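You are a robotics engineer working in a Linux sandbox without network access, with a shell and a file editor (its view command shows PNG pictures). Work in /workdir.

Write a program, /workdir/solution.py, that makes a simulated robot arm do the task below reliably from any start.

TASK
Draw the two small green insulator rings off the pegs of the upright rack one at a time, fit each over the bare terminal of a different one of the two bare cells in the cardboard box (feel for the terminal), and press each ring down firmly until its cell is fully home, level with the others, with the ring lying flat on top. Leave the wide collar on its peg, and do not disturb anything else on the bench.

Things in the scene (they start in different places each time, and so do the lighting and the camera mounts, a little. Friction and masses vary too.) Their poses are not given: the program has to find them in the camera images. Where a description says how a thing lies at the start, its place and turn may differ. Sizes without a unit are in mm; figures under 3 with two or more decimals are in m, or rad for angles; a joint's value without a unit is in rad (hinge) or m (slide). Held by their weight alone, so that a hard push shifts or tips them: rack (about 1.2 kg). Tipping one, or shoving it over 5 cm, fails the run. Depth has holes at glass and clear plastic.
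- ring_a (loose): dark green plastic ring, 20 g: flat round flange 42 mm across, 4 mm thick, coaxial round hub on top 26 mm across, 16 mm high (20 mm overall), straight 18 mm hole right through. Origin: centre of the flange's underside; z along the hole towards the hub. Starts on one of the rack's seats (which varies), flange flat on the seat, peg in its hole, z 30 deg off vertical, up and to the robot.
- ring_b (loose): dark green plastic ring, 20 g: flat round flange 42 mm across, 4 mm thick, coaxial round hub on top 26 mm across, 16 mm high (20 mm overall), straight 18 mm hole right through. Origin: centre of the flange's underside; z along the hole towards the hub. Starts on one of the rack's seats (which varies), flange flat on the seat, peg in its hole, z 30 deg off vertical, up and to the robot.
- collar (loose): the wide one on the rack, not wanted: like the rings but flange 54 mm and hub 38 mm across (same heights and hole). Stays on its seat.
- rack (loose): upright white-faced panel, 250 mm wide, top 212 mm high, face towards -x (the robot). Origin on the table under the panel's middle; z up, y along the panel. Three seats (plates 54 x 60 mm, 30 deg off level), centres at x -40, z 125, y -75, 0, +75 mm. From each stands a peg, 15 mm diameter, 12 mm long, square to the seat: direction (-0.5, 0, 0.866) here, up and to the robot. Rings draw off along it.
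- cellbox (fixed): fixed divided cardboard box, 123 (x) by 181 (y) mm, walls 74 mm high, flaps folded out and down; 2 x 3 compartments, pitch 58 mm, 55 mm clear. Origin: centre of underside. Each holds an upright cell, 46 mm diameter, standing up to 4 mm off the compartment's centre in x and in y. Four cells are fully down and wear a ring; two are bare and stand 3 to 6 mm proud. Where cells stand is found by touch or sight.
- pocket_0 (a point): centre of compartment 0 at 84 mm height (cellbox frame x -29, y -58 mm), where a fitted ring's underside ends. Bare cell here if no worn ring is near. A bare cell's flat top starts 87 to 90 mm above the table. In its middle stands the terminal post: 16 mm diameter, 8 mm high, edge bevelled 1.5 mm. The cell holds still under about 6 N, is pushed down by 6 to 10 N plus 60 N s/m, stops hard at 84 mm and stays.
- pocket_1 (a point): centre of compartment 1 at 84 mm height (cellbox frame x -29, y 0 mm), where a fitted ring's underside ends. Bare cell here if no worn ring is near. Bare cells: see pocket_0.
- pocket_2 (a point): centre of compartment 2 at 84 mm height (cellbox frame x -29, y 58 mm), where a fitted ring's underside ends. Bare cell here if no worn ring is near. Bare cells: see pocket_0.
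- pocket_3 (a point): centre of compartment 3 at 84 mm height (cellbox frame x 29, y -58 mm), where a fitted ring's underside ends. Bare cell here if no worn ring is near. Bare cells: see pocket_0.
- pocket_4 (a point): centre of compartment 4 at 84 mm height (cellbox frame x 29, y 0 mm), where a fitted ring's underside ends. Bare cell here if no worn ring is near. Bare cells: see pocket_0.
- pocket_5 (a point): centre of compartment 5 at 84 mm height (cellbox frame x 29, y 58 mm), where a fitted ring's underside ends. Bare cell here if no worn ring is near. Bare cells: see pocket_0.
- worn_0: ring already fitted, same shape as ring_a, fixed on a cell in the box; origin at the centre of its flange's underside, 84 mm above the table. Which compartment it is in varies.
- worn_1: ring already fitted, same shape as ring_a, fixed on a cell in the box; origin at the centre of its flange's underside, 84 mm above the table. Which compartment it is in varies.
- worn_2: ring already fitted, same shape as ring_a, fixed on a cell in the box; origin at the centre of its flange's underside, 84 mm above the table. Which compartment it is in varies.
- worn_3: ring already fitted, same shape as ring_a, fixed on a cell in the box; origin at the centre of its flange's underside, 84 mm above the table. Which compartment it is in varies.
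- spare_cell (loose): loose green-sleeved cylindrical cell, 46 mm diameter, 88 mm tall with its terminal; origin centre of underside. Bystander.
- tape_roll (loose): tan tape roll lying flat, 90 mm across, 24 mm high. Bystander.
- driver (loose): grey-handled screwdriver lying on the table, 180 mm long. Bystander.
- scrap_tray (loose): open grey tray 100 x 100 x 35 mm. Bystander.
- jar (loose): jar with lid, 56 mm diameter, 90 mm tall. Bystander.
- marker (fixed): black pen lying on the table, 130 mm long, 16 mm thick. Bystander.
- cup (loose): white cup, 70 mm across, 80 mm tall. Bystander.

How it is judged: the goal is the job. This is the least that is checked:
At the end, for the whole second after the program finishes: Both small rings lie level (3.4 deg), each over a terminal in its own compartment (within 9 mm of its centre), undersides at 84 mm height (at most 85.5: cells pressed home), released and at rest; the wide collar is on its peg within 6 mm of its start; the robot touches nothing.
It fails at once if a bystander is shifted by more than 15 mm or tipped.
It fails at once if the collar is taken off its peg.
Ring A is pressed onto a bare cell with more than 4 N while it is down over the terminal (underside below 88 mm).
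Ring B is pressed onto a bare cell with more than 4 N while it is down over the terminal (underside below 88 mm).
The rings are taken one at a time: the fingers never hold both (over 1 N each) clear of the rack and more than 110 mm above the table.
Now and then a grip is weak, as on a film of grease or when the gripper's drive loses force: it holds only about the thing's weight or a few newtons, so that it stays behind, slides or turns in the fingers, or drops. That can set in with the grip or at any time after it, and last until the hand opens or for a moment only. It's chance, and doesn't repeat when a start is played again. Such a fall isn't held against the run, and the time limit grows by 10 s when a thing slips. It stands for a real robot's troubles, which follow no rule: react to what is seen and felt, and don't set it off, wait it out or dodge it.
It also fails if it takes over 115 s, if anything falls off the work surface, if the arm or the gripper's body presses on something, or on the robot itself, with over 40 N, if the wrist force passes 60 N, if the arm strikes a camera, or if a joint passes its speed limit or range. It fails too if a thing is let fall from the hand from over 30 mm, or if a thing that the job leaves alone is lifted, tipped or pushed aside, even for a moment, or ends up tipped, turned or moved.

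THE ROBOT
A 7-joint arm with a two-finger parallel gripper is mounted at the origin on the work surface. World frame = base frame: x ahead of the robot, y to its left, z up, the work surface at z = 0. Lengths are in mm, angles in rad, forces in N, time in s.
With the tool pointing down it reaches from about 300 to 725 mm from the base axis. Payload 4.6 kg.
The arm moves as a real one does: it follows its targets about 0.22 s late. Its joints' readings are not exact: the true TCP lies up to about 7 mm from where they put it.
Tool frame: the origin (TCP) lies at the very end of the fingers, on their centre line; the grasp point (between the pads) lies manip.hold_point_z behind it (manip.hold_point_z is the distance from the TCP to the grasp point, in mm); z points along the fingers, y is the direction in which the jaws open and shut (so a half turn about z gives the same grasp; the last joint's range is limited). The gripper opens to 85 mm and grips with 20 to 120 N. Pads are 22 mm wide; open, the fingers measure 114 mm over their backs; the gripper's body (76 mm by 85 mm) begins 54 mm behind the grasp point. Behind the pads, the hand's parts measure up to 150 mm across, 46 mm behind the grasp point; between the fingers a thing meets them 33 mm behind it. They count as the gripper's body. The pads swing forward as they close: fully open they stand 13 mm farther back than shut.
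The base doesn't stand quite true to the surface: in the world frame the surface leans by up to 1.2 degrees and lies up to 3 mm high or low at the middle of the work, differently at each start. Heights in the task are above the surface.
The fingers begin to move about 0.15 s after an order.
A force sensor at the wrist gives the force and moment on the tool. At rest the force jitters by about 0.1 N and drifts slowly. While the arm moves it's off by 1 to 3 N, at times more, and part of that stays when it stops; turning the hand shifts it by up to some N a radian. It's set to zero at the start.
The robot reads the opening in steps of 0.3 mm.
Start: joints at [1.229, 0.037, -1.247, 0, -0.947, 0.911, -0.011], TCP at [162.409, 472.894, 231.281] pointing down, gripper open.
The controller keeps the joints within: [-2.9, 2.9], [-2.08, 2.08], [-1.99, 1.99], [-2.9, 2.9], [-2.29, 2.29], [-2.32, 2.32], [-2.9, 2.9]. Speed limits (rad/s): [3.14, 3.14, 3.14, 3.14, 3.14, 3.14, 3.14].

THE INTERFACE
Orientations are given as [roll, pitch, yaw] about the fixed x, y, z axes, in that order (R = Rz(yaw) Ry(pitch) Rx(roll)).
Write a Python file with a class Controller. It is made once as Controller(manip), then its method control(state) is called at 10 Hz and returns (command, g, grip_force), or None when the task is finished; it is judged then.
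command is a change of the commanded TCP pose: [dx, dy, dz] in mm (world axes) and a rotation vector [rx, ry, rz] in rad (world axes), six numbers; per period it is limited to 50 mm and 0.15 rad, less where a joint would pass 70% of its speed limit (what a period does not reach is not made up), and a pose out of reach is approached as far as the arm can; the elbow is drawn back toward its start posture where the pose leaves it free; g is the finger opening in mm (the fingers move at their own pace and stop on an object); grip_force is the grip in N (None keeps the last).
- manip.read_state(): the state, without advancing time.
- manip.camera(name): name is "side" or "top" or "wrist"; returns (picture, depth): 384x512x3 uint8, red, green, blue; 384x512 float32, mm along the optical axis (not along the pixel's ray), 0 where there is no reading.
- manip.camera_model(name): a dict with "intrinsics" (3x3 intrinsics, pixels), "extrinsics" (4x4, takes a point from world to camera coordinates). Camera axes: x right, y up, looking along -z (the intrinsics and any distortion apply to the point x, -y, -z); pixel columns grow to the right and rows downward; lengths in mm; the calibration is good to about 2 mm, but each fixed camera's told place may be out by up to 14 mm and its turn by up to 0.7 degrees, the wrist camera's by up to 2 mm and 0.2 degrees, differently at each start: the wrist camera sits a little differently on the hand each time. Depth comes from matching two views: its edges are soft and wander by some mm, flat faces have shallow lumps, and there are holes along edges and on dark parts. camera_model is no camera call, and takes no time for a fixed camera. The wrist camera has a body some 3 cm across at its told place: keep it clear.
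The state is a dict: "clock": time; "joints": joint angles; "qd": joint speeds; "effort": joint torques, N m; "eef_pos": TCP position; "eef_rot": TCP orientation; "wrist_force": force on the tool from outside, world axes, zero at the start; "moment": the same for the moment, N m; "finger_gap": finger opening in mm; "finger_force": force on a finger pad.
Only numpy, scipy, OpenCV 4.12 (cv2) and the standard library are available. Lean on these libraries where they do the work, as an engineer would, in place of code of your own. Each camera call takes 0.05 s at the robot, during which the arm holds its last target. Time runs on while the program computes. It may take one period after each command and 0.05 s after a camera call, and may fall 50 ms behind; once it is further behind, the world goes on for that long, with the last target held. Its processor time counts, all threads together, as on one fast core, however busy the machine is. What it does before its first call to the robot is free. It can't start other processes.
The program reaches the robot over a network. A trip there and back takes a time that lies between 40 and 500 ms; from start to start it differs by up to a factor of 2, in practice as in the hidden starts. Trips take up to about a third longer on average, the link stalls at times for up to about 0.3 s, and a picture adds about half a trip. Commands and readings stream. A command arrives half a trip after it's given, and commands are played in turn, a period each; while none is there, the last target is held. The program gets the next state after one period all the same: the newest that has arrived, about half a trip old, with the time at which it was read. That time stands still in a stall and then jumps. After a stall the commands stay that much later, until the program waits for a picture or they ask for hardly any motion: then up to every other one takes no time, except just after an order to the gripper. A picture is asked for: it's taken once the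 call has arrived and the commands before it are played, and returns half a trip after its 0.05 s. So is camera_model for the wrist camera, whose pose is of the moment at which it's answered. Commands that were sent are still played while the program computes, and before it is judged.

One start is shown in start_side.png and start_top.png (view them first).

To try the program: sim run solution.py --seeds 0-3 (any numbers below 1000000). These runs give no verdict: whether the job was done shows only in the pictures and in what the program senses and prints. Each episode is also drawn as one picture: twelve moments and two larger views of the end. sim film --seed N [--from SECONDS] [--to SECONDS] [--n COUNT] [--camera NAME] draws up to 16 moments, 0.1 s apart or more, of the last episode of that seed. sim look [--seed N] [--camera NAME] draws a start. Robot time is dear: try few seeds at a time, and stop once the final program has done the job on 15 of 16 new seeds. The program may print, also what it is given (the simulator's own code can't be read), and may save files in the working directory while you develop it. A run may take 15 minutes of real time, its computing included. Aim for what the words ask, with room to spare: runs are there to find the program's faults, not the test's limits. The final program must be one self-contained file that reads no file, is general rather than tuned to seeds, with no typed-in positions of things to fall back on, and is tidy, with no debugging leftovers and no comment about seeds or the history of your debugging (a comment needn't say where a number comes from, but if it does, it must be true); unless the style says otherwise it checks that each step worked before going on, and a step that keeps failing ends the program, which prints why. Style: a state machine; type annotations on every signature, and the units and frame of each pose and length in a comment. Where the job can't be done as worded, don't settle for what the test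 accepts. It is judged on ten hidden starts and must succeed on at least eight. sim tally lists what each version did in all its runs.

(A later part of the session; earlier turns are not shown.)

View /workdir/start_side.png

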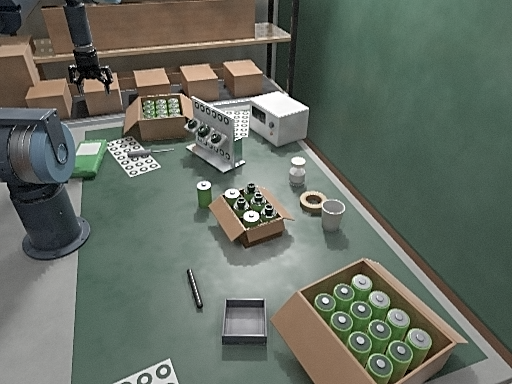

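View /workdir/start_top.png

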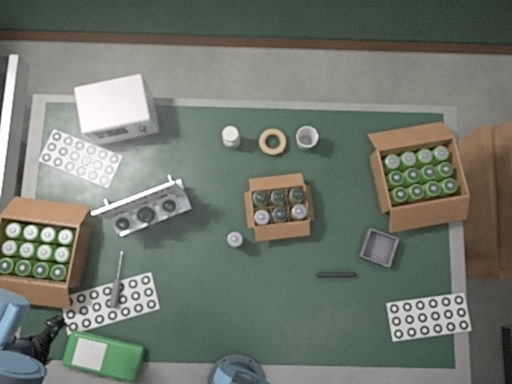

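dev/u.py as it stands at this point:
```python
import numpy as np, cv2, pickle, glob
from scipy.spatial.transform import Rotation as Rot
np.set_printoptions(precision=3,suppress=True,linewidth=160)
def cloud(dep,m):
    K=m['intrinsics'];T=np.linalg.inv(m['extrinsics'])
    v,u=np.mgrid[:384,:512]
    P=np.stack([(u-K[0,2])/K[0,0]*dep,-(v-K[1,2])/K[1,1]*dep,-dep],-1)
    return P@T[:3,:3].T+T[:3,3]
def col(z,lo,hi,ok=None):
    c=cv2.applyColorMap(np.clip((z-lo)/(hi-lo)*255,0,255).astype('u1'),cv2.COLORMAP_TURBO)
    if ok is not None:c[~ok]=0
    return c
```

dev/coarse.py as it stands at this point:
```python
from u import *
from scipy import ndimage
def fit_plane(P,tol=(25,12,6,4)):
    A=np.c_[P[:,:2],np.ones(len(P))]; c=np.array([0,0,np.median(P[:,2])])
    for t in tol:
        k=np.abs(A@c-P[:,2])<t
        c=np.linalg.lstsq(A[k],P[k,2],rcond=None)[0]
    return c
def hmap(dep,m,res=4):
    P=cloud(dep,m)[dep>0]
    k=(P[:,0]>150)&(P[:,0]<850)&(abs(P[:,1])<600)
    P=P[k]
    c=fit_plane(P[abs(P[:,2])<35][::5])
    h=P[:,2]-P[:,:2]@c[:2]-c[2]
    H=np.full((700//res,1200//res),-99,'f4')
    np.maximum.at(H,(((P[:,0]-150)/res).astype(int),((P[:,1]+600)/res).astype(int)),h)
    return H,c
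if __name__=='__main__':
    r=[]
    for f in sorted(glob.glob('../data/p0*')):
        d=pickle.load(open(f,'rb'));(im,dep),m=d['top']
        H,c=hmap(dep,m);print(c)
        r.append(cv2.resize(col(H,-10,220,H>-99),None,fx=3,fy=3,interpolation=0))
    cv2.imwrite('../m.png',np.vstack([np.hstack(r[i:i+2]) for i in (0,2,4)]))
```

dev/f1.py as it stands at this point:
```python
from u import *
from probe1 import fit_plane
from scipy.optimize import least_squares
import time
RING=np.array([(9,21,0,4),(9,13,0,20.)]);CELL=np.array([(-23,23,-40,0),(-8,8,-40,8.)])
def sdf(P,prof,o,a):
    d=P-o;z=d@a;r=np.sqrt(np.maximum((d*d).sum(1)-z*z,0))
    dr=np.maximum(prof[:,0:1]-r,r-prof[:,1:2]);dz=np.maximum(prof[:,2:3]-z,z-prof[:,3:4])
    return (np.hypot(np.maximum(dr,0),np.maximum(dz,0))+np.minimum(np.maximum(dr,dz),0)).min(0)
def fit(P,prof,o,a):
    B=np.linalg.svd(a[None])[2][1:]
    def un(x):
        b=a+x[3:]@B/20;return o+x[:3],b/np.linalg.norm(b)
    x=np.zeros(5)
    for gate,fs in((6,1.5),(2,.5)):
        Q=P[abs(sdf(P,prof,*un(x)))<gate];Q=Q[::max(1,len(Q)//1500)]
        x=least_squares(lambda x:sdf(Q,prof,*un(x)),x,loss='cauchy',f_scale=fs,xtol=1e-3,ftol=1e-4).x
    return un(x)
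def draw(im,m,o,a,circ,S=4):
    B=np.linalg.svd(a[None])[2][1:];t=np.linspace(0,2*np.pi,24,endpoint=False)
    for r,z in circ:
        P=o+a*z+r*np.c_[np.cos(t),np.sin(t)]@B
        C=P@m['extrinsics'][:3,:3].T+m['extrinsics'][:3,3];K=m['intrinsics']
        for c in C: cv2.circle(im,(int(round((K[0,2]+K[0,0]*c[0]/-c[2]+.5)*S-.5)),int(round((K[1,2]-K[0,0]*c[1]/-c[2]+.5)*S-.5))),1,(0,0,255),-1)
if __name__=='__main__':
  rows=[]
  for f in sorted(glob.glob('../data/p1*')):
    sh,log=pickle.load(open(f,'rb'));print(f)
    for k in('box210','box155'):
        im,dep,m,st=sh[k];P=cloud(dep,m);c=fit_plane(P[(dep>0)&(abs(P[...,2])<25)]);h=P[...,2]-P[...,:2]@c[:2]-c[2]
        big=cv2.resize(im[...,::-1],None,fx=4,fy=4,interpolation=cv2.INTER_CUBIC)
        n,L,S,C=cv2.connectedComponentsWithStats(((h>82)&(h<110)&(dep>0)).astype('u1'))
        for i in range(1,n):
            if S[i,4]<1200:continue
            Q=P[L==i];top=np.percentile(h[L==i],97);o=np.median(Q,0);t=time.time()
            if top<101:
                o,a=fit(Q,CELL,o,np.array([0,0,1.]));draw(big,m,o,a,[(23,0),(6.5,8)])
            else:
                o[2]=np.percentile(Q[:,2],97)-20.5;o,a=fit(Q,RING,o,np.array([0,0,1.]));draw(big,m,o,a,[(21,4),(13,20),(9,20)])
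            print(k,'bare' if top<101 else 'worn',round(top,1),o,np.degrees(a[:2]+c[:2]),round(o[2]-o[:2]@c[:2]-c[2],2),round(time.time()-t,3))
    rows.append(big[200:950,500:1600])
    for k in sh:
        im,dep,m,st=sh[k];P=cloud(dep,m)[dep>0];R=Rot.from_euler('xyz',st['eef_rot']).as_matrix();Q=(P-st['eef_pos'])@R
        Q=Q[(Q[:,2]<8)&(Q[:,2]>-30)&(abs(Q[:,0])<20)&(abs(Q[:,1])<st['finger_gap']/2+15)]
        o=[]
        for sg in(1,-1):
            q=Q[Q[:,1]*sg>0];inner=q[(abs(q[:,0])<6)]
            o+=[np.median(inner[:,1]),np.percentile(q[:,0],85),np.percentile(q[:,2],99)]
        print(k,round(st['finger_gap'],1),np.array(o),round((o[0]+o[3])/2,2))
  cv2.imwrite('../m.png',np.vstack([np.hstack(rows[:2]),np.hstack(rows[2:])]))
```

```bash
cd /workdir; cat > solution.py <<'E'
"""Fit the two small insulator rings from the rack onto the two bare cells and press them home.

The top camera places the rack and the box roughly. All fine measuring is done by fitting
solid models to the wrist camera's depth, close to where the hand will work. The held ring and
the terminal are measured in one picture, so that errors of the arm and of the mount cancel.
The wrist force then tells whether the terminal is in the hole and whether the cell is home.

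Units: mm, rad, N, s. Frames:
  world  the robot's base, as its joint readings have it
  tool   origin at the TCP, z along the fingers, y across the jaws, wrist camera on the +x side
  part   (r, z) about a round part's own axis
  rack, box   origin on the table under the middle, z up, y along the long side
"""
from __future__ import annotations

from collections import Counter
from dataclasses import dataclass
from enum import Enum, auto
from typing import Any, Callable, Generator, Iterable, Optional, TypeVar

import cv2
import numpy as np
from scipy import ndimage
from scipy.optimize import least_squares
from scipy.spatial.transform import Rotation

Array = np.ndarray
Result = TypeVar("Result")
Steps = Generator[Array, None, Result]  # yields one arm command per period

PERIOD = 0.1  # s
UP = np.array([0.0, 0.0, 1.0])  # world

# Outlines of the round parts: (r, z) in mm, part frame, anticlockwise.
RING = np.array([(9, 0), (21, 0), (21, 4), (13, 4), (13, 20), (9, 20), (9, 0)], float)
BARE_CELL = np.array([(23, -12), (23, 0), (8, 0), (8, 6.5), (6.5, 8), (0, 8)], float)
RING_HEIGHT = 20.0  # mm
HUB_WIDTH = 26.0  # mm
FLANGE_WIDTH = 42.0  # mm
FLANGE_HEIGHT = 4.0  # mm
TERMINAL_HEIGHT = 8.0  # mm
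HUB_RADII = (10.0, 15.5)  # mm; a narrower top is a terminal or a peg, a wider one the collar

POCKETS = np.array([(x, y, 84.0) for x in (-29, 29) for y in (-58, 0, 58)])  # mm, box frame
SEATS = np.array([(-40.0, y, 125.0) for y in (-75, 0, 75)])  # mm, rack frame
PEG_AXIS = np.array([-0.5, 0.0, np.sqrt(0.75)])  # rack frame
PANEL = np.mgrid[0:1, -125:126:10, 92:213:10].reshape(3, -1).T.astype(float)  # mm, rack frame

MAP_STEP = 5.0  # mm per cell of a height map
MAP_CORNER = np.array([100.0, -700.0])  # mm, world x and y of cell (0, 0)
MAP_SHAPE = (160, 280)  # cells
BANDS = (25.0, 78.0, 112.0, 165.0, 235.0)  # mm above the table: upper ends of the height bands

REACH = (330.0, 715.0)  # mm from the base axis
MAX_YAW = 2.2  # rad, world; keeps the last joint within its range
MAX_LEAN = np.radians(40)  # of the tool from straight down
MAX_SKEW = np.radians(22)  # of a held ring from the tool's axis, if it is to be fitted so
LOW_ROAD, HIGH_ROAD = 170.0, 240.0  # mm of the TCP above the table: over the box, over the rack
STAND_OFF = 60.0  # mm; from this far the wrist camera sees past the fingers and a held ring
JAW_PLAY = 14.0  # mm of opening beyond the width of the ring
GRIP_FORCE = 40.0  # N
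TOUCH_FORCE = 3.5  # N; the ring rests on something
PRESS_FORCE = 20.0  # N; twice what a sliding cell resists with
BUMP_FORCE = 15.0  # N; ends a move that should touch nothing
# Offsets tried in turn while the ring lands on the terminal's top: mm, world x and y.
FEEL_OFFSETS = ((0, 0), (2.5, 0), (-2.5, 0), (0, 2.5), (0, -2.5))
MAX_FAILURES = 5  # of one step, for one ring


class State(Enum):
    SURVEY = auto()
    READ_BOX = auto()
    READ_RACK = auto()
    APPROACH = auto()
    GRASP = auto()
    DRAW_OFF = auto()
    ALIGN = auto()
    FEEL = auto()
    PRESS = auto()
    RELEASE = auto()
    INSPECT = auto()
    SEARCH = auto()
    SET_DOWN = auto()
    DONE = auto()


class StepFailed(Exception):
    """A step's check did not pass; `retry` is the state from which to try again."""

    def __init__(self, reason: str, retry: State) -> None:
        super().__init__(reason)
        self.retry = retry


# ---------------------------------------------------------------- geometry

@dataclass(frozen=True)
class Pose:
    """A frame in the world: origin `p` in mm, orientation `r`."""

    p: Array
    r: Rotation

    def to_world(self, points: Array) -> Array:
        return self.r.apply(points) + self.p

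    def to_local(self, points: Array) -> Array:
        return self.r.apply(points - self.p, inverse=True)

    def shifted(self, shift: Array) -> Pose:
        """Moved by `shift` (mm, world)."""
        return Pose(self.p + shift, self.r)

    def backed(self, distance: float) -> Pose:
        """Moved `distance` mm against its own z axis."""
        return self.shifted(-distance * self.r.apply(UP))


@dataclass(frozen=True)
class Part:
    """A round part: its origin (mm) and unit axis, in the world unless said otherwise."""

    origin: Array
    axis: Array

    def to_world(self, frame: Pose) -> Part:
        return Part(frame.to_world(self.origin), frame.r.apply(self.axis))

    def to_local(self, frame: Pose) -> Part:
        return Part(frame.to_local(self.origin), frame.r.apply(self.axis, inverse=True))

    def cylindrical(self, points: Array) -> tuple[Array, Array]:
        """The part-frame r and z of points, mm."""
        offset = points - self.origin
        z = offset @ self.axis
        return np.linalg.norm(offset - z[..., None] * self.axis, axis=-1), z


@dataclass(frozen=True)
class Grasp:
    """The tool's pose (world) for a grip, and the ring's width between the pads (mm)."""

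    pose: Pose
    width: float


def unit(vector: Array) -> Array:
    return vector / np.linalg.norm(vector)


def angle_between(a: Array, b: Array) -> float:
    """Between two unit vectors, rad."""
    return float(np.arccos(np.clip(a @ b, -1.0, 1.0)))


def square_to(axis: Array) -> Array:
    """Two unit vectors (rows) square to the axis and to each other."""
    return np.linalg.svd(axis[None])[2][1:]


def bearing(point: Array) -> float:
    """The direction of a world point from the base axis, rad."""
    return float(np.arctan2(point[1], point[0]))


def tool_rotation(yaw: float, pitch: float = 0.0, roll: float = 0.0) -> Rotation:
    """Tool to world, from angles (rad) that are zero with the fingers down, camera ahead."""
    return Rotation.from_euler("ZYX", [yaw, pitch, roll + np.pi])


def tool_angles(rotation: Rotation) -> Array:
    """The inverse of `tool_rotation`."""
    return (rotation * Rotation.from_euler("x", np.pi)).as_euler("ZYX")


def thinned(points: Array, count: int) -> Array:
    """About `count` of the points, evenly picked."""
    return points[::max(1, len(points) // count)]


# ---------------------------------------------------------------- perception

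@dataclass(frozen=True)
class Table:
    """The work surface: world z = slope . (x, y) + level, mm."""

    slope: Array
    level: float

    @staticmethod
    def fit(points: Array) -> Table:
        """From world points (mm), most of the low ones of which lie on the table."""
        low = thinned(points[np.abs(points[:, 2]) < 35], 5000)
        terms = np.c_[low[:, :2], np.ones(len(low))]
        plane = np.array([0.0, 0.0, np.median(low[:, 2])])
        for gate in (25, 12, 6, 3):  # mm
            near = np.abs(terms @ plane - low[:, 2]) < gate
            plane = np.linalg.lstsq(terms[near], low[near, 2], rcond=None)[0]
        return Table(plane[:2], float(plane[2]))

    @property
    def normal(self) -> Array:
        return unit(np.r_[-self.slope, 1.0])

    def height(self, points: Array) -> Array:
        """Of world points above the table, mm."""
        return points[..., 2] - points[..., :2] @ self.slope - self.level

    def above(self, place: Array, height: float) -> Array:
        """The world point `height` mm above the table at the x and y of `place`."""
        return np.r_[place[:2], place[:2] @ self.slope + self.level + height]

    def frame(self, place: Array, yaw: float) -> Pose:
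        """The frame of a thing that stands on the table at `place` (mm, world)."""
        lean = Rotation.from_rotvec(np.cross(UP, self.normal))
        return Pose(self.above(place, 0.0), lean * Rotation.from_euler("z", yaw))


class View:
    """One picture with its depth; `camera` is the camera's frame (world), looking along -z."""

    def __init__(self, picture: Array, depth: Array, intrinsics: Array, camera: Pose) -> None:
        self.picture, self.depth, self.intrinsics, self.camera = picture, depth, intrinsics, camera
        rows, columns = np.indices(depth.shape)
        rays = np.dstack([(columns - intrinsics[0, 2]) / intrinsics[0, 0],
                          (intrinsics[1, 2] - rows) / intrinsics[1, 1], -np.ones(depth.shape)])
        self.grid = (rays * depth[..., None]) @ camera.r.as_matrix().T + camera.p  # mm, world
        self.valid = depth > 0
        self.points = self.grid[self.valid]  # mm, world
        self.table = Table.fit(self.points)

    def near(self, centre: Array, radius: float) -> Array:
        """The world points within `radius` mm of `centre`."""
        return self.points[np.linalg.norm(self.points - centre, axis=1) < radius]

    def depth_beyond(self, points: Array) -> Array:
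        """How far behind each world point the camera saw a surface, mm; NaN for no reading."""
        local = self.camera.to_local(points) * (1, -1, -1)
        pixels = local @ self.intrinsics.T
        seen = ndimage.map_coordinates(self.depth, pixels[:, 1::-1].T / pixels[:, 2], order=0)
        return np.where(seen > 0, seen - local[:, 2], np.nan)

    def height_map(self) -> Array:
        """The highest reading above the table in each map cell, mm; -inf where there is none."""
        cells = np.floor((self.points[:, :2] - MAP_CORNER) / MAP_STEP + 0.5).astype(int)
        inside = np.all((cells >= 0) & (cells < MAP_SHAPE), axis=1)
        heights = np.full(MAP_SHAPE, -np.inf)
        np.maximum.at(heights, tuple(cells[inside].T), self.table.height(self.points[inside]))
        return heights


def camera_pose(model: dict[str, Array]) -> Pose:
    """The frame (world) of a camera, from its model."""
    matrix = np.linalg.inv(model["extrinsics"])
    return Pose(matrix[:3, 3], Rotation.from_matrix(matrix[:3, :3]))


def box_bands(x: Array, y: Array) -> Array:
    """The height band expected at (x, y) (mm, box frame); -1 where any will do."""
    x, y = np.abs(x), np.abs(y)
    bands = np.full(x.shape, -1)
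    bands[(x < 130) & (y < 135) & ((x > 112) | (y > 120))] = 0  # the table all round
    bands[((x < 95) & (x > 58) & (y < 85)) | ((x < 58) & (y > 87) & (y < 105))] = 1  # flaps
    bands[np.hypot(x - 29, np.minimum(y, np.abs(y - 58))) < 18] = 2  # cells
    return bands


def rack_bands(x: Array, y: Array) -> Array:
    """The height band expected at (x, y) (mm, rack frame); -1 where any will do."""
    y = np.abs(y)
    bands = np.full(x.shape, -1)
    bands[(x > -105) & (x < -80) & (y < 125)] = 0  # the table in front
    bands[(x > -62) & (x < -18) & (np.minimum(y, np.abs(y - 75)) < 26)] = 3  # seats
    bands[(np.abs(x) < 5) & (y < 122)] = 4  # the panel's top
    return bands


def match_bands(view: View, model: Callable[[Array, Array], Array],
                yaws: Iterable[float]) -> tuple[Pose, float]:
    """The frame (world) at which a model fits the height map best, and a score from 0 to 1."""
    heights = view.height_map()
    seen = np.isfinite(heights)
    found = np.where(seen, np.digitize(heights, BANDS), -1)
    x, y = np.mgrid[-32:33, -32:33] * MAP_STEP

    def share(mask: Array, region: Array) -> Array:
        kernel = region.astype(np.float32) / np.count_nonzero(region)
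        return cv2.filter2D(mask.astype(np.float32), -1, kernel, borderType=cv2.BORDER_CONSTANT)

    matches = []
    for yaw in yaws:
        expected = model(np.cos(yaw) * x + np.sin(yaw) * y, np.cos(yaw) * y - np.sin(yaw) * x)
        score = np.ones(MAP_SHAPE)
        for band in np.unique(expected[expected >= 0]):
            region = expected == band
            score *= share(found == band, region) / np.maximum(share(seen, region), 0.25)
            score *= 0.9 + 0.1 * share(seen, region)
        cell = np.unravel_index(score.argmax(), MAP_SHAPE)
        matches.append((float(score[cell]), cell, yaw))
    best, cell, yaw = max(matches)
    return view.table.frame(MAP_CORNER + MAP_STEP * np.array(cell), yaw), best


def crown(view: View, seat: Part) -> tuple[Array, float]:
    """The centre (mm, world) and radius (mm) of the highest flat top over a seat or pocket."""
    points = view.near(seat.origin, 45)
    r, z = seat.cylindrical(points)
    over = (r < 22) & (z > -5) & (z < 32)
    if np.count_nonzero(over) < 100:
        return seat.origin, 0.0
    top = points[(r < 29) & (np.abs(z - np.percentile(z[over], 96)) < 2)]
    centre = top.mean(axis=0)
    return centre, float(np.percentile(Part(centre, seat.axis).cylindrical(top)[0], 90))


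def surface_distance(points: Array, outline: Array, part: Part, eye: Array) -> Array:
    """From world points to the nearest face of a part that looks towards `eye`, signed, mm."""
    r, z = part.cylindrical(points)
    start, edge = outline[:-1, :, None], np.diff(outline, axis=0)[:, :, None]
    offset = np.stack([r, z]) - start
    along = np.clip((offset * edge).sum(axis=1) / (edge * edge).sum(axis=1), 0, 1)
    offset = offset - along[:, None] * edge
    normal_r, normal_z = edge[:, 1], -edge[:, 0]
    outward = (points - part.origin - z[:, None] * part.axis) / np.maximum(r, 1e-6)[:, None]
    sight = eye - points
    facing = normal_r * (outward * sight).sum(axis=1) + normal_z * (sight @ part.axis) > 0
    distance = np.where(facing, np.hypot(offset[:, 0], offset[:, 1]), 50.0)
    signed = np.copysign(distance, offset[:, 0] * normal_r + offset[:, 1] * normal_z)
    return np.take_along_axis(signed, distance.argmin(axis=0)[None], axis=0)[0]


def fit_part(points: Array, outline: Array, guess: Part, eye: Array,
             gates: tuple[float, ...] = (6.0, 2.0)) -> Part:
    """Refine a part's pose on the world points within each gate (mm) of its surface in turn."""
    sideways = square_to(guess.axis)

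    def posed(x: Array) -> Part:
        return Part(guess.origin + x[:3], unit(guess.axis + x[3:] @ sideways / RING_HEIGHT))

    def misfit(x: Array, chosen: Array) -> Array:
        return surface_distance(chosen, outline, posed(x), eye)

    x = np.zeros(5)
    for gate in gates:
        chosen = thinned(points[np.abs(misfit(x, points)) < gate], 1000)
        if len(chosen) < 30:
            break
        x = least_squares(misfit, x, args=(chosen,), loss="cauchy", f_scale=gate / 4,
                          ftol=1e-3, max_nfev=20).x
    return posed(x)


def agreement(view: View, outline: Array, part: Part) -> float:
    """The share of a part's near side seen where it should be, less twice that seen through."""
    turn = np.linspace(0, 2 * np.pi, 36, endpoint=False)
    outward = np.c_[np.cos(turn), np.sin(turn)] @ square_to(part.axis)
    sight = unit(view.camera.p - part.origin)
    gaps, weights = [], []
    for start, end in zip(outline[:-1], outline[1:]):
        length = float(np.linalg.norm(end - start))
        facing = (outward * (end - start)[1] - part.axis * (end - start)[0]) @ sight / length
        for r, z in np.linspace(start, end, 6)[1:-1]:
            gaps.append(view.depth_beyond(part.origin + r * outward + z * part.axis))
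            weights.append(np.maximum(facing, 0) * length * r)
    gap = np.concatenate(gaps)
    return float(np.average((np.abs(gap) < 2.0) - 2.0 * (gap > 3.5),
                            weights=np.concatenate(weights)))


def measure(view: View, outline: Array, guess: Part,
            points: Optional[Array] = None) -> Optional[Part]:
    """The pose of a part that is near `guess`, or None if the picture does not bear it out."""
    if points is None:
        points = view.near(guess.origin, 38)
    part = fit_part(points, outline, guess, view.camera.p)
    return part if agreement(view, outline, part) > 0.4 else None


def recognise_ring(view: View, points: Array) -> Optional[Part]:
    """The pose of a ring, lying any way up, that makes up the given world points."""
    if len(points) < 80:
        return None
    centre, sample = points.mean(axis=0), thinned(points, 200)
    axes = [unit(axis) for axis in np.mgrid[-1:2, -1:2, -1:2].reshape(3, -1).T
            if np.abs(axis).sum() in (1, 3)]
    middle = centre - 4.0 * unit(view.camera.p - centre)
    fits = [fit_part(sample, RING, Part(middle - 7.0 * axis, axis), view.camera.p, (24.0, 6.0))
            for axis in axes]
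    return measure(view, RING, max(fits, key=lambda fit: agreement(view, RING, fit)), points)


def within_ring(points: Array, ring: Part, margin: float) -> Array:
    """Which world points lie in a ring's envelope grown by `margin` mm."""
    r, z = ring.cylindrical(points)
    radius = np.where(z < FLANGE_HEIGHT + margin, FLANGE_WIDTH, HUB_WIDTH) / 2
    return (r < radius + margin) & (z > -margin) & (z < RING_HEIGHT + margin)


def find_stray_ring(view: View, known: list[Part], place: Array) -> Optional[Part]:
    """A ring in the picture other than the known ones, looked for from `place` outwards."""
    hue, saturation, _ = cv2.split(cv2.cvtColor(cv2.blur(view.picture, (3, 3)), cv2.COLOR_RGB2HSV))
    heights = view.table.height(view.grid)
    mask = view.valid & (hue > 58) & (hue < 95) & (saturation > 35)
    mask &= (heights > 2.5) & (heights < 165)
    for ring in known:
        mask[mask] = ~within_ring(view.grid[mask], ring, 3.5)
    labels, count = ndimage.label(ndimage.binary_opening(mask))
    blobs = [view.grid[labels == label] for label in range(1, count + 1)
             if np.count_nonzero(labels == label) > 120]
    blobs = [blob for blob in blobs if 20 < np.ptp(blob, axis=0).max() < 75]
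    for blob in sorted(blobs, key=lambda blob: np.linalg.norm(blob[0, :2] - place[:2]))[:4]:
        ring = recognise_ring(view, blob)
        if ring is not None:
            return ring
    return None


# ---------------------------------------------------------------- planning

def pad_setback(gap: float) -> float:
    """How far the fingertips stand behind the TCP at an opening, mm."""
    return 13.0 * (gap / 85.0) ** 2


def clearance(obstacles: Array, pose: Pose, width: float) -> float:
    """The room (mm) between world points and the hand on its way in to grip `width` mm."""
    jaw = (width + JAW_PLAY) / 2
    # Blocks that run back along the tool: x from, x to, |y| from, |y| to, front z (mm, tool).
    blocks = np.array([(-11, 11, width / 2, jaw + 9, -pad_setback(width)),
                       (-13, 13, width / 2, jaw + 15, -15), (-20, 20, -75, 75, -55),
                       (-43, 43, -43, 43, -70), (-65, 105, -65, 65, -122)])[:, :, None]
    x, y, z = pose.to_local(obstacles).T
    outside = np.maximum.reduce([blocks[:, 0] - x, x - blocks[:, 1], blocks[:, 2] - np.abs(y),
                                 np.abs(y) - blocks[:, 3], z - blocks[:, 4]]).min(axis=0)
    return float(np.partition(outside, 2)[2])  # two stray readings are let pass


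def plan_grasp(ring: Part, obstacles: Array) -> Optional[Grasp]:
    """The best free grip: along the axis by the hub, or else across the flange's rim."""
    options = []
    turn = np.radians(np.arange(0, 360, 10))
    level = np.cross(ring.axis, UP) if angle_between(ring.axis, UP) > 0.05 else (0.0, 1.0, 0.0)
    first = unit(np.cross(np.cross(ring.axis, level), ring.axis))
    for across in np.c_[np.cos(turn), np.sin(turn)] @ [first, np.cross(ring.axis, first)]:
        for skew in np.radians(np.arange(-180, 180, 5)):
            along = np.sin(skew) * np.cross(across, ring.axis) - np.cos(skew) * ring.axis
            if -along[2] < np.cos(MAX_LEAN):
                continue
            rotation = Rotation.from_matrix(np.c_[np.cross(across, along), across, along])
            yaw, pitch, roll = tool_angles(rotation)
            if abs(yaw) > MAX_YAW:
                continue
            if skew == 0:  # fingertips 3 mm above the flange
                width, tips = HUB_WIDTH, ring.origin + (FLANGE_HEIGHT + 3.0) * ring.axis
            else:  # fingertips 6 mm past the flange's middle
                width, tips = FLANGE_WIDTH, ring.origin + FLANGE_HEIGHT / 2 * ring.axis + 6 * along
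            cost = 3.0 * (skew != 0) + 3.0 * abs(skew) + abs(roll) + 0.3 * abs(yaw - bearing(tips))
            options.append((cost, Grasp(Pose(tips + pad_setback(width) * along, rotation), width)))
    best, lowest = None, np.inf
    for cost, grasp in sorted(options, key=lambda option: option[0]):
        if cost >= lowest:
            break
        room = clearance(obstacles, grasp.pose, grasp.width)
        cost += 0.5 * max(0.0, 4.0 - room)
        if room > 0.5 and cost < lowest:
            best, lowest = grasp, cost
    return best


def plan_set_down(survey: View, place: Array, pitch: float) -> Optional[Pose]:
    """A tool pose (world) on a free patch of table near `place`, pitched by `pitch` rad."""
    heights = ndimage.median_filter(survey.height_map(), 3)
    taken = (heights > 10) & (heights < BANDS[-1])
    room = ndimage.distance_transform_edt(~taken) * MAP_STEP
    obstacles = np.c_[MAP_CORNER + MAP_STEP * np.argwhere(taken), heights[taken]]
    spots = MAP_CORNER + 4 * MAP_STEP * np.argwhere(room[::4, ::4] > 80)
    spots = spots[np.abs(np.linalg.norm(spots, axis=1) - 500) < 120]
    for spot in sorted(spots, key=lambda spot: np.linalg.norm(spot - place[:2]))[:60]:
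        for turn in (0.0, 0.8, -0.8, 1.6, -1.6):
            pose = Pose(np.r_[spot, 10.0], tool_rotation(bearing(spot) + turn, pitch))
            if (abs(bearing(spot) + turn) < MAX_YAW and wrist_is_free(pose)
                    and clearance(obstacles, pose, FLANGE_WIDTH) > 30):
                return pose
    return None


def wrist_is_free(pose: Pose) -> bool:
    """Whether the arm can bring its wrist behind a tool pose (world) without folding up."""
    return 350 < np.linalg.norm(pose.backed(250).p[:2]) < 740


# ---------------------------------------------------------------- the arm

class Arm:
    """Motion, gripper and wrist camera. The generators yield one command per period."""

    def __init__(self, manip: Any) -> None:
        self.manip = manip
        self.state: dict[str, Any] = {}
        self.target = Pose(np.zeros(3), Rotation.identity())  # the commanded TCP, world
        self.opening = 85.0  # mm, commanded
        self.gripped = 0.0  # mm of ring that should be between the pads; 0 for an empty hand
        self.mount = Pose(np.zeros(3), Rotation.identity())  # the wrist camera, tool frame
        self.intrinsics = np.eye(3)
        self.force_zero = np.zeros(3)  # N, world

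    @property
    def pose(self) -> Pose:
        """The TCP as last read, world."""
        return Pose(np.array(self.state["eef_pos"]),
                    Rotation.from_euler("xyz", self.state["eef_rot"]))

    @property
    def force(self) -> Array:
        """On the tool since the last `tare`: N, world."""
        return self.state["wrist_force"] - self.force_zero

    def start(self) -> None:
        """Take over the resting pose and learn where the wrist camera is told to sit."""
        self.target = tool = self.pose
        model = self.manip.camera_model("wrist")
        camera = camera_pose(model)
        self.intrinsics = model["intrinsics"]
        self.mount = Pose(tool.to_local(camera.p), tool.r.inv() * camera.r)

    def centre_mount(self, view: View) -> None:
        """Correct the mount sideways so that the open pads are seen evenly about the TCP."""
        x, y, z = self.pose.to_local(view.points).T
        on_pad = (np.abs(x) < 6) & (z > -35) & (z < -15)
        on_pad &= np.abs(np.abs(y) - self.state["finger_gap"] / 2) < 5
        sides = [y[on_pad & (y > 0)], y[on_pad & (y < 0)]]
        if min(map(len, sides)) > 20:
            self.mount = self.mount.shifted(np.array([0, -np.mean([*map(np.median, sides)]), 0]))

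    def step(self, pose: Pose) -> Steps[None]:
        """Command a pose (world) for one period, and check that a held ring is still there."""
        command = np.r_[pose.p - self.target.p, (pose.r * self.target.r.inv()).as_rotvec()]
        self.target = pose
        yield command
        if self.state["finger_gap"] < self.gripped - 8:
            raise StepFailed("the ring slipped out of the fingers", State.SEARCH)

    def wait(self, seconds: float) -> Steps[None]:
        until = self.state["clock"] + seconds - PERIOD / 2
        while self.state["clock"] < until:
            yield from self.step(self.target)

    def follow(self, path: list[Pose], speed: float = 350.0,
               force_limit: float = np.inf) -> Steps[bool]:
        """Run through poses (world) at `speed` mm/s; False if the force (N) cut the run short."""
        knots = np.array([np.r_[pose.p, tool_angles(pose.r)] for pose in [self.target, *path]])
        legs = np.diff(knots, axis=0)
        times = np.r_[0, np.cumsum(np.maximum(np.linalg.norm(legs[:, :3], axis=1) / speed,
                                              np.linalg.norm(legs[:, 3:], axis=1) / 1.1) + 1e-6)]
        ticks = np.arange(-PERIOD, times[-1] + 3 * PERIOD, PERIOD)
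        samples = np.array([np.interp(ticks, times, column) for column in knots.T]).T
        for sample in ndimage.uniform_filter1d(samples, 5, axis=0, mode="nearest"):
            yield from self.step(Pose(sample[:3], tool_rotation(*sample[3:])))
            if np.linalg.norm(self.force) > force_limit:
                yield from self.step(self.pose)
                return False
        return True

    def settle(self) -> Steps[None]:
        """Wait until the readings show the arm at rest after the last command."""
        began = self.state["clock"]
        while self.state["clock"] < began + 2.0:
            arrived = np.linalg.norm(self.pose.p - self.target.p) < 0.8
            if np.abs(self.state["qd"]).max() < 0.008 and (
                    arrived or self.state["clock"] > began + 0.8):
                return
            yield from self.step(self.target)

    def reach(self, path: list[Pose], speed: float = 350.0) -> Steps[bool]:
        """Run through free space and come to rest; False if the last pose is out of reach."""
        for _ in range(2):
            yield from self.follow(path, speed)
            yield from self.settle()
            turn = (self.pose.r * path[-1].r.inv()).magnitude()
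            if np.linalg.norm(self.pose.p - path[-1].p) < 1.5 and turn < 0.02:
                return True
            self.target, path = self.pose, path[-1:]
        return False

    def tare(self) -> Steps[None]:
        readings = [self.state["wrist_force"]]
        for _ in range(2):
            yield from self.step(self.target)
            readings.append(self.state["wrist_force"])
        self.force_zero = np.mean(readings, axis=0)

    def open(self, gap: float) -> Steps[bool]:
        """Let go and open to `gap` mm; False if the fingers did not get there."""
        self.opening, self.gripped = gap, 0.0
        until = self.state["clock"] + 2.5
        while self.state["finger_gap"] < gap - 2 and self.state["clock"] < until:
            yield from self.step(self.target)
        return self.state["finger_gap"] >= gap - 2

    def close(self, width: float) -> Steps[bool]:
        """Close the fingers; True if they stopped on something `width` mm wide."""
        self.opening = 0.0
        gap, until = self.state["finger_gap"], self.state["clock"] + 2.5
        while self.state["clock"] < until:
            yield from self.wait(2 * PERIOD)
            previous, gap = gap, self.state["finger_gap"]
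            if abs(gap - previous) < 0.5 and gap < width + 4:
                break
        self.gripped = width if abs(gap - width) < 4 else 0.0
        return self.gripped > 0

    def look(self) -> View:
        """A wrist picture. The arm must be at rest."""
        picture, depth = self.manip.camera("wrist")
        self.state = self.manip.read_state()
        tool = self.pose
        return View(picture, depth, self.intrinsics,
                    Pose(tool.to_world(self.mount.p), tool.r * self.mount.r))


# ---------------------------------------------------------------- the job

class Controller:
    """The state machine. Each state is a generator that returns the next state."""

    survey_view: View  # from the top camera
    table: Table
    rack: Pose  # world
    box: Pose  # world
    box_obstacles: Array  # mm, world
    ring: Part  # the ring in work as last seen lying, world
    grasp: Grasp
    held: Part  # the ring in the hand, tool frame

    def __init__(self, manip: Any) -> None:
        self.manip = manip
        self.arm = Arm(manip)
        self.cells: list[Part] = []  # bare cells' tops, world; the first is the one in work
        self.worn: list[Part] = []  # rings that are home, world
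        self.racked: list[Part] = []  # rings that wait on the rack, world
        self.failures: Counter[State] = Counter()
        self.program = self.run()

    def control(self, state: dict[str, Any]) -> Optional[tuple[Array, float, float]]:
        self.arm.state = state
        command = next(self.program, None)
        return None if command is None else (command, self.arm.opening, GRIP_FORCE)

    def run(self) -> Steps[None]:
        handlers: dict[State, Callable[[], Steps[State]]] = {
            State.SURVEY: self.survey, State.READ_BOX: self.read_box,
            State.READ_RACK: self.read_rack, State.APPROACH: self.approach,
            State.GRASP: self.take_hold, State.DRAW_OFF: self.draw_off,
            State.ALIGN: self.align, State.FEEL: self.feel, State.PRESS: self.press,
            State.RELEASE: self.release, State.INSPECT: self.inspect,
            State.SEARCH: self.search, State.SET_DOWN: self.set_down}
        state = State.SURVEY
        while state is not State.DONE:
            try:
                state = yield from handlers[state]()
            except StepFailed as failure:
                self.failures[state] += 1
                print(f"{self.arm.state['clock']:.1f} s, {state.name}: {failure}")
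                if self.failures[state] >= MAX_FAILURES:
                    print(f"Stopped: {state.name} failed {MAX_FAILURES} times.")
                    return
                state = failure.retry
        print("Both rings are fitted and their cells are home.")

    # ---- helpers

    def travel(self, goal: Pose, retry: State) -> Steps[None]:
        """Go up, across and down to a tool pose (world), over the rack's panel if it is near."""
        start = self.arm.target
        line = self.rack.to_local(np.linspace(start.p, goal.p, 20))
        near_rack = np.any((np.abs(line[:, 0] + 20) < 110) & (np.abs(line[:, 1]) < 210))
        road = HIGH_ROAD if near_rack else LOW_ROAD
        path = [end.shifted(UP * max(0.0, road - self.table.height(end.p)))
                for end in (start, goal)]
        if not (yield from self.arm.reach([*path, goal])):
            raise StepFailed("the arm did not get to its pose", retry)

    def obstacles(self, view: View, ring: Part) -> Array:
        """World points (mm) about a ring that the hand must keep clear of."""
        filled = np.where(view.valid, view.depth, cv2.dilate(view.depth, None))
        sharp = view.valid & (cv2.morphologyEx(filled, cv2.MORPH_GRADIENT, np.ones((3, 3))) < 12)
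        points = view.grid[sharp & (np.linalg.norm(view.grid - ring.origin, axis=2) < 200)]
        x, y, z = self.arm.pose.to_local(points).T
        hand = (np.abs(x) < 60) & (np.abs(y) < 90) & (z < 8)
        points = points[~hand & ~within_ring(points, ring, 3.0)]
        voxels = np.round((points - ring.origin) / 3 + 128).astype(int) @ (1, 1 << 8, 1 << 16)
        points = points[np.unique(voxels, return_index=True)[1]]
        underneath = [view.table.above(ring.origin[:2] + offset, 0.0)
                      for offset in np.mgrid[-40:41:5, -40:41:5].reshape(2, -1).T]
        near = np.linalg.norm(points - ring.origin, axis=1) < 60
        return np.vstack([points[near | (view.table.height(points) > 10)], underneath,
                          self.rack.to_world(PANEL)])

    def measure_held(self, view: View) -> None:
        """Update the ring's pose in the hand from a picture."""
        tool = self.arm.pose
        points = view.near(tool.p, 42)
        x, y, z = tool.to_local(points).T
        on_fingers = (np.abs(x) < 14) & (np.abs(y) > self.arm.gripped / 2 - 1.5) & (z < 1.5)
        points = points[~on_fingers & (z > -28)]
        ring = (measure(view, RING, self.held.to_world(tool), points)
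                or recognise_ring(view, points))
        if ring is None:
            raise StepFailed("the ring is not seen in the hand", State.SET_DOWN)
        self.held = ring.to_local(tool)

    def carrying_pose(self, height: float, yaw: float) -> Pose:
        """The tool pose (world) that holds the ring level, `height` mm over the cell's top."""
        rotation = tool_rotation(yaw)
        upright = Rotation.align_vectors(self.table.normal, rotation.apply(self.held.axis))[0]
        rotation = upright * rotation
        underside = self.cells[0].origin + height * self.table.normal
        return Pose(underside - rotation.apply(self.held.origin), rotation)

    def above_home(self, point: Array) -> float:
        """The height (mm) of a world point over the undersides of the rings that are home."""
        return float(np.mean([(point - ring.origin) @ self.table.normal for ring in self.worn]))

    def on_terminal(self, ring: Part) -> bool:
        """Whether a ring (world) lies round the terminal of the cell in work."""
        r, z = Part(self.cells[0].origin, self.table.normal).cylindrical(ring.origin)
        return r < 4 and z < 3 and angle_between(ring.axis, self.table.normal) < 0.15

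    # ---- states

    def survey(self) -> Steps[State]:
        """Place the rack and the box roughly, from the top camera."""
        yield from self.arm.wait(0.0)
        self.arm.start()
        model = self.manip.camera_model("top")
        view = View(*self.manip.camera("top"), model["intrinsics"], camera_pose(model))
        self.box, box_score = match_bands(view, box_bands, np.radians(np.arange(-90, 90, 6)))
        self.rack, rack_score = match_bands(view, rack_bands, np.radians(np.arange(-60, 61, 4)))
        if min(box_score, rack_score) < 0.45:
            raise StepFailed(f"the top camera shows no clear box ({box_score:.2f}) "
                             f"or rack ({rack_score:.2f})", State.SURVEY)
        self.survey_view, self.table = view, view.table
        return State.READ_BOX

    def read_box(self) -> Steps[State]:
        """Look into the box: which cells are bare, and where each cell stands."""
        ahead = unit(np.r_[self.box.p[:2], 0.0])
        post = self.table.above(self.box.p - 20 * ahead, 200 + 10 * self.failures[State.READ_BOX])
        yield from self.travel(Pose(post, tool_rotation(bearing(post))), State.READ_BOX)
        self.arm.centre_mount(self.arm.look())
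        view = self.arm.look()
        yaws = self.box.r.as_euler("ZYX")[0] + np.radians(np.arange(-8, 9, 2))
        box, score = match_bands(view, box_bands, yaws)
        if score < 0.4:
            raise StepFailed("the wrist camera does not see the box", State.READ_BOX)
        self.box, self.table, normal = box, view.table, view.table.normal
        cells, worn = [], []
        for pocket in box.to_world(POCKETS):
            top, radius = crown(view, Part(pocket, normal))
            if radius < HUB_RADII[0]:
                cells.append(measure(view, BARE_CELL, Part(top - TERMINAL_HEIGHT * normal, normal)))
            else:
                worn.append(measure(view, RING, Part(top - RING_HEIGHT * normal, normal)))
        if len(cells) != 2 or any(part is None for part in cells + worn):
            raise StepFailed("two bare cells and four worn rings are not seen", State.READ_BOX)
        self.cells, self.worn = cells, worn
        self.box_obstacles = self.obstacles(view, Part(box.to_world(POCKETS).mean(axis=0), normal))
        return State.READ_RACK

    def read_rack(self) -> Steps[State]:
        """Look along the pegs and tell the small rings from the collar."""
        yaw = self.rack.r.as_euler("ZYX")[0]
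        distance = 80 + 10 * self.failures[State.READ_RACK]  # mm from the middle seat
        post = self.rack.to_world(SEATS[1] + distance * PEG_AXIS)
        yield from self.travel(Pose(post, tool_rotation(yaw, -np.pi / 6)), State.READ_RACK)
        view = self.arm.look()
        rack, score = match_bands(view, rack_bands, yaw + np.radians(np.arange(-8, 9, 2)))
        if score < 0.4:
            raise StepFailed("the wrist camera does not see the rack", State.READ_RACK)
        self.rack, axis = rack, rack.r.apply(PEG_AXIS)
        crowns = [crown(view, Part(seat, axis)) for seat in rack.to_world(SEATS)]
        rings = [measure(view, RING, Part(top - RING_HEIGHT * axis, axis))
                 for top, radius in crowns if HUB_RADII[0] < radius < HUB_RADII[1]]
        if len(rings) != len(self.cells) or any(ring is None for ring in rings):
            raise StepFailed("two small rings are not seen on the rack", State.READ_RACK)
        self.racked = rings
        return self.choose_ring()

    def choose_ring(self) -> State:
        """Take the next ring of the rack in work, with the jaws along the panel."""
        self.ring = self.racked.pop(0)
        rotation = tool_rotation(self.rack.r.as_euler("ZYX")[0], -np.pi / 6)
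        self.grasp = Grasp(Pose(self.ring.origin + 6 * self.ring.axis, rotation), HUB_WIDTH)
        return State.APPROACH

    def approach(self) -> Steps[State]:
        """Stand off from the ring, measure it from there and settle on the grip."""
        self.arm.opening = self.grasp.width + JAW_PLAY
        post = self.grasp.pose.backed(STAND_OFF)
        if np.linalg.norm(self.arm.target.to_local(post.p)[[0, 2]]) < 30 and (
                self.arm.target.r * post.r.inv()).magnitude() < 0.2:
            yield from self.arm.reach([post])
        else:
            yield from self.travel(post, State.SEARCH)
        view = self.arm.look()
        ring = measure(view, RING, self.ring)
        grasp = ring and plan_grasp(ring, self.obstacles(view, ring))
        if grasp is None:
            raise StepFailed("no ring with room to grip it is seen here", State.SEARCH)
        self.ring, self.grasp = ring, grasp
        return State.GRASP

    def take_hold(self) -> Steps[State]:
        """Bring the fingers round the ring and close them."""
        arm, grasp = self.arm, self.grasp
        arm.opening = grasp.width + JAW_PLAY
        yield from arm.reach([grasp.pose.backed(STAND_OFF - 15), grasp.pose.backed(22)], 120.0)
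        yield from arm.tare()
        free = yield from arm.follow([grasp.pose], 30.0, BUMP_FORCE)
        yield from arm.settle()
        if not free or np.linalg.norm(arm.force) > BUMP_FORCE:
            raise StepFailed("the fingers met something on the way in", State.SEARCH)
        if not (yield from arm.close(grasp.width)):
            raise StepFailed("the fingers did not close on the ring", State.SEARCH)
        self.held = self.ring.to_local(arm.pose)
        return State.PRESS if self.on_terminal(self.ring) else State.DRAW_OFF

    def draw_off(self) -> Steps[State]:
        """Draw the ring back along the fingers, off its peg, and see that it came along."""
        arm = self.arm
        if not (yield from arm.follow([arm.target.backed(16)], 30.0, 25.0)):
            raise StepFailed("the ring is caught", State.SEARCH)
        yield from arm.reach([self.grasp.pose.backed(STAND_OFF)], 120.0)
        self.measure_held(arm.look())
        return State.ALIGN if arm.gripped == HUB_WIDTH else State.SET_DOWN

    def align(self) -> Steps[State]:
        """Carry the ring over its cell and measure both in one picture."""
        if angle_between(self.held.axis, -UP) > MAX_SKEW:
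            raise StepFailed("the ring has turned in the fingers", State.SET_DOWN)
        cell = Part(self.cells[0].origin, self.table.normal)
        obstacles = self.box_obstacles[~within_ring(self.box_obstacles, cell, 3.0)]
        seated = plan_grasp(cell, np.vstack([obstacles, self.rack.to_world(PANEL)]))
        yaw = tool_angles(seated.pose.r)[0] if seated else bearing(cell.origin)
        yield from self.travel(self.carrying_pose(STAND_OFF + 15, yaw), State.ALIGN)
        view = self.arm.look()
        self.measure_held(view)
        if angle_between(self.held.axis, -UP) > MAX_SKEW:
            raise StepFailed("the ring has turned in the fingers", State.SET_DOWN)
        found = measure(view, BARE_CELL, self.cells[0])
        if found is None:
            raise StepFailed("the bare cell is not seen", State.ALIGN)
        self.cells[0] = found
        self.worn = [measure(view, RING, ring) or ring for ring in self.worn]
        return State.FEEL

    def feel(self) -> Steps[State]:
        """Lower the hole over the terminal, and feel whether the terminal has gone in."""
        arm, normal = self.arm, self.table.normal
        yaw = tool_angles(arm.target.r)[0]
        offset = np.r_[FEEL_OFFSETS[self.failures[State.FEEL]], 0.0]
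        level = self.carrying_pose(TERMINAL_HEIGHT, yaw).shifted(offset)  # on the terminal's top
        yield from arm.reach([level.shifted(40 * normal), level.shifted(14 * normal)], 100.0)
        yield from arm.follow([level.shifted(3 * normal)], 25.0)
        yield from arm.settle()
        yield from arm.tare()
        free = yield from arm.follow([level.shifted(-3 * normal)], 7.0, BUMP_FORCE)
        yield from arm.settle()
        for _ in range(3):  # give way to the terminal's bevel
            sideways = arm.force - (arm.force @ normal) * normal
            if np.linalg.norm(sideways) < 2.5:
                break
            yield from arm.step(arm.target.shifted(0.6 * unit(sideways)))
            yield from arm.wait(0.7)
        if not free or arm.force @ normal > TOUCH_FORCE:
            yield from arm.follow([arm.target.shifted(15 * normal)], 40.0)
            raise StepFailed("the ring rests on top of the terminal", State.ALIGN)
        return State.PRESS

    def press(self) -> Steps[State]:
        """Push the cell down until the force shows that it has met its stop."""
        arm, normal = self.arm, self.table.normal
        start = arm.target
        to_home = self.above_home(start.to_world(self.held.origin))  # mm
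        yield from arm.follow([start.shifted(-max(to_home - 1.0, 0.0) * normal)], 6.0, PRESS_FORCE)
        firm, clock = 0.0, arm.state["clock"]  # s for which the push has been firm
        deadline = clock + 12.0
        while firm < 0.6:
            fresh, clock = arm.state["clock"] > clock, arm.state["clock"]
            push = float(arm.force @ normal)
            firm = firm + PERIOD * fresh if push > 0.85 * PRESS_FORCE else 0.0
            advance = np.clip(0.1 * (PRESS_FORCE - push), -4.0, 2.0) * PERIOD * fresh  # mm
            if clock > deadline or (start.p - arm.target.p) @ normal > to_home + 16:
                raise StepFailed("the cell's stop was not felt", State.RELEASE)
            yield from arm.step(arm.target.shifted(-advance * normal))
        return State.RELEASE

    def release(self) -> Steps[State]:
        """Ease off, open the fingers and lift them clear."""
        arm, normal = self.arm, self.table.normal
        yield from arm.follow([arm.pose.shifted(0.5 * normal)], 10.0)
        if not (yield from arm.open(HUB_WIDTH + 10)):
            raise StepFailed("the fingers did not open", State.RELEASE)
        yield from arm.follow([arm.target.shifted(20 * normal)], 60.0)
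        return State.INSPECT

    def inspect(self) -> Steps[State]:
        """See that the ring lies flat round the terminal, level with the other rings."""
        arm, normal = self.arm, self.table.normal
        post = self.cells[0].origin + (STAND_OFF + 15) * normal
        yield from arm.reach([Pose(post, arm.target.r)], 200.0)
        view = arm.look()
        self.worn = [measure(view, RING, ring) or ring for ring in self.worn]
        top, _ = crown(view, Part(self.cells[0].origin, normal))
        ring = measure(view, RING, Part(top - RING_HEIGHT * normal, normal))
        if ring is None or not self.on_terminal(ring):
            raise StepFailed("the ring is not on the terminal", State.SEARCH)
        proud, lean = self.above_home(ring.origin), angle_between(ring.axis, normal)
        if proud > 0.8 or lean > np.radians(2.5):
            raise StepFailed(f"the ring stands {proud:.1f} mm proud and leans by "
                             f"{np.degrees(lean):.1f} deg", State.SEARCH)
        print(f"{arm.state['clock']:.1f} s: ring home, {proud:+.1f} mm from the others' level, "
              f"leaning {np.degrees(lean):.1f} deg")
        self.worn.append(ring)
        self.cells.pop(0)
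        self.failures.clear()
        return self.choose_ring() if self.cells else State.DONE

    def search(self) -> Steps[State]:
        """Open the hand and find the ring in work, wherever it has got to."""
        arm = self.arm
        place = arm.pose.p  # mm, world
        arm.gripped = 0.0
        yield from arm.open(max(arm.state["finger_gap"], HUB_WIDTH) + 10)
        if self.table.height(place) < LOW_ROAD:
            yield from arm.follow([arm.target.backed(STAND_OFF - 10)], 120.0)
        arm.opening = 85.0
        ahead = unit(np.r_[place[:2], 0.0])
        left = np.cross(UP, ahead)
        offsets = [(0, 0), (-110, 0), (-20, 130), (-20, -130), (100, 0)]  # mm ahead and left
        for forward, sideways in np.roll(offsets, -self.failures[State.SEARCH], axis=0):
            post = place + forward * ahead + sideways * left
            radius = np.linalg.norm(post[:2])
            post = self.table.above(post * np.clip(radius, REACH[0], REACH[1] - 50) / radius,
                                    HIGH_ROAD)
            yield from self.travel(Pose(post, tool_rotation(bearing(post))), State.SEARCH)
            view = arm.look()
            ring = find_stray_ring(view, self.worn + self.racked, place)
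            grasp = ring and plan_grasp(ring, self.obstacles(view, ring))
            if grasp is not None:
                self.ring, self.grasp = ring, grasp
                return State.APPROACH
        raise StepFailed("no ring with room to grip it is found", State.SEARCH)

    def set_down(self) -> Steps[State]:
        """Lay a ring that is held askew on the table, turned as far upright as the hand can."""
        arm = self.arm
        skew = np.arctan2(self.held.axis[0], -self.held.axis[2])  # rad, about the jaws' axis
        goal = plan_set_down(self.survey_view, arm.pose.p, np.clip(-skew, -MAX_LEAN, MAX_LEAN))
        if goal is None:
            raise StepFailed("there is no free patch of table", State.SET_DOWN)
        yield from self.travel(Pose(self.table.above(goal.p, 80.0), goal.r), State.SET_DOWN)
        table = arm.look().table
        turn = np.linspace(0, 2 * np.pi, 24)
        outward = np.c_[np.cos(turn), np.sin(turn)] @ square_to(self.held.axis)
        extent = np.vstack([self.held.origin + r * outward + z * self.held.axis for r, z in RING]
                           + [(x, 0, -pad_setback(arm.gripped)) for x in (-11, 11)])  # mm, tool
        low = arm.target.shifted(UP * (3.0 - table.height(arm.target.to_world(extent)).min()))
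        yield from arm.tare()
        yield from arm.follow([low.shifted(15 * UP)], 120.0)
        yield from arm.follow([low], 25.0, BUMP_FORCE)
        yield from arm.settle()
        yield from arm.open(FLANGE_WIDTH + 2 * JAW_PLAY)
        return State.SEARCH
E
cat > dev/dbg.py <<'E'

# ================= development wrapper (not part of the solution)
import pickle as _pk, time as _t
np.set_printoptions(precision=2, suppress=True, linewidth=170)
_Base = Controller
class Controller(_Base):
    def __init__(s, manip):
        super().__init__(manip); s.log=[]; s.views=[]; s.cur=''
        for n in 'survey read_box read_rack approach take_hold draw_off align feel press release inspect search set_down'.split():
            setattr(s, n, s.wrap(n, getattr(s, n)))
        lk=s.arm.look
        def look():
            v=lk(); s.views.append((s.cur,s.arm.state,v.picture,v.depth,v.intrinsics,v.camera.p,v.camera.r.as_quat())); return v
        s.arm.look=look
    def wrap(s,n,f):
        def g():
            s.cur=n; t=s.arm.state['clock']
            r=yield from f()
            st=s.arm.state; x=''
            if n in('take_hold','draw_off','align'): x=f"held {s.held.origin} {np.degrees(s.held.axis[:2])} gap {st['finger_gap']:.1f} ff {st['finger_force']:.0f}"
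            if n in('approach','search'): x=f"ring {s.ring.origin} {s.ring.axis} w {s.grasp.width} ang {np.degrees(tool_angles(s.grasp.pose.r))} q {st['joints']}"
            if n in('take_hold','feel','press'): x+=f" F {s.arm.force}"
            if n=='press': x+=f" over home {s.above_home(s.arm.pose.to_world(s.held.origin)):.1f}"
            if n=='read_box': x=f"{s.box.p} proud {[round(s.above_home(c.origin),1) for c in s.cells]} mount {s.arm.mount.p}"
            if n=='read_rack': x=f"{s.rack.p}"
            if VERBOSE: print(f"  {st['clock']:5.1f} {n} {x}")
            return r
        return g
    def control(s, st):
        try: r=super().control(st)
        except Exception:
            import traceback; print(traceback.format_exc()); r=None
        s.log.append((s.cur,st,s.arm.target.p,s.arm.force,s.arm.opening))
        if r is not None: r=inject(s,st,r)
        if r is None or (st['clock']>112 and not hasattr(s,'saved')):
            s.saved=1
            name=f'/workdir/data/r_{int(_t.time())%100000}_{int(s.box.p[0])}_{int(s.box.p[1])}.pk'
            _pk.dump((s.views,s.log),open(name,'wb')); print(name)
        return r
VERBOSE=True
def inject(s,st,r): return r
E
cat > dev/go.sh <<'E'
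#!/bin/bash
cd /workdir; cat solution.py dev/dbg.py $2 > dev/run.py; sim run dev/run.py --seeds $1
E
chmod +x dev/go.sh
cat > dev/t1.py <<'E'
import sys;sys.path.insert(0,'..')
from u import *
from solution import *
import time
for f in sorted(glob.glob('../data/p0*')):
    d=pickle.load(open(f,'rb'));(im,dep),m=d['top'];t=time.time()
    v=View(im,dep,m['intrinsics'],camera_pose(m))
    b,s=match_bands(v,box_bands,np.radians(np.arange(-90,90,6)));r,s2=match_bands(v,rack_bands,np.radians(np.arange(-60,61,4)));print(b.p,s,r.p,s2,time.time()-t)
    t=time.time();g=plan_set_down(v,(b.p+r.p)/2,.7);print(' setdown',g.p,tool_angles(g.r),time.time()-t)
for f in sorted(glob.glob('../data/p1*')):
    sh,log=pickle.load(open(f,'rb'));print(f)
    for k in('box210','box155','rack70','rack130'):
        im,dep,m,st=sh[k];t=time.time();v=View(im,dep,m['intrinsics'],camera_pose(m));yaw=st['eef_rot'][2];t1=time.time()-t
        isb=k[0]=='b'
        b,s=match_bands(v,box_bands if isb else rack_bands,yaw+np.radians(np.arange(-8,9,2)));print(k,b.p,round(s,2),round(t1,3),round(time.time()-t,3))
        ax=v.table.normal if isb else b.r.apply(PEG_AXIS)
        for p in b.to_world(POCKETS if isb else SEATS):
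            t=time.time();top,rad=crown(v,Part(p,ax));O,h=(BARE_CELL,8) if rad<10 else (RING,20)
            g=Part(top-h*ax,ax);q=fit_part(v.near(g.origin,38),O,g,v.camera.p)
            print('   ',round(rad,1),q.origin,b.to_local(q.origin)-b.to_local(p),q.origin-g.origin,round(np.degrees(angle_between(q.axis,ax)),1),round(agreement(v,O,q),2),round(time.time()-t,3))
E
cd dev; python3 t1.py
```

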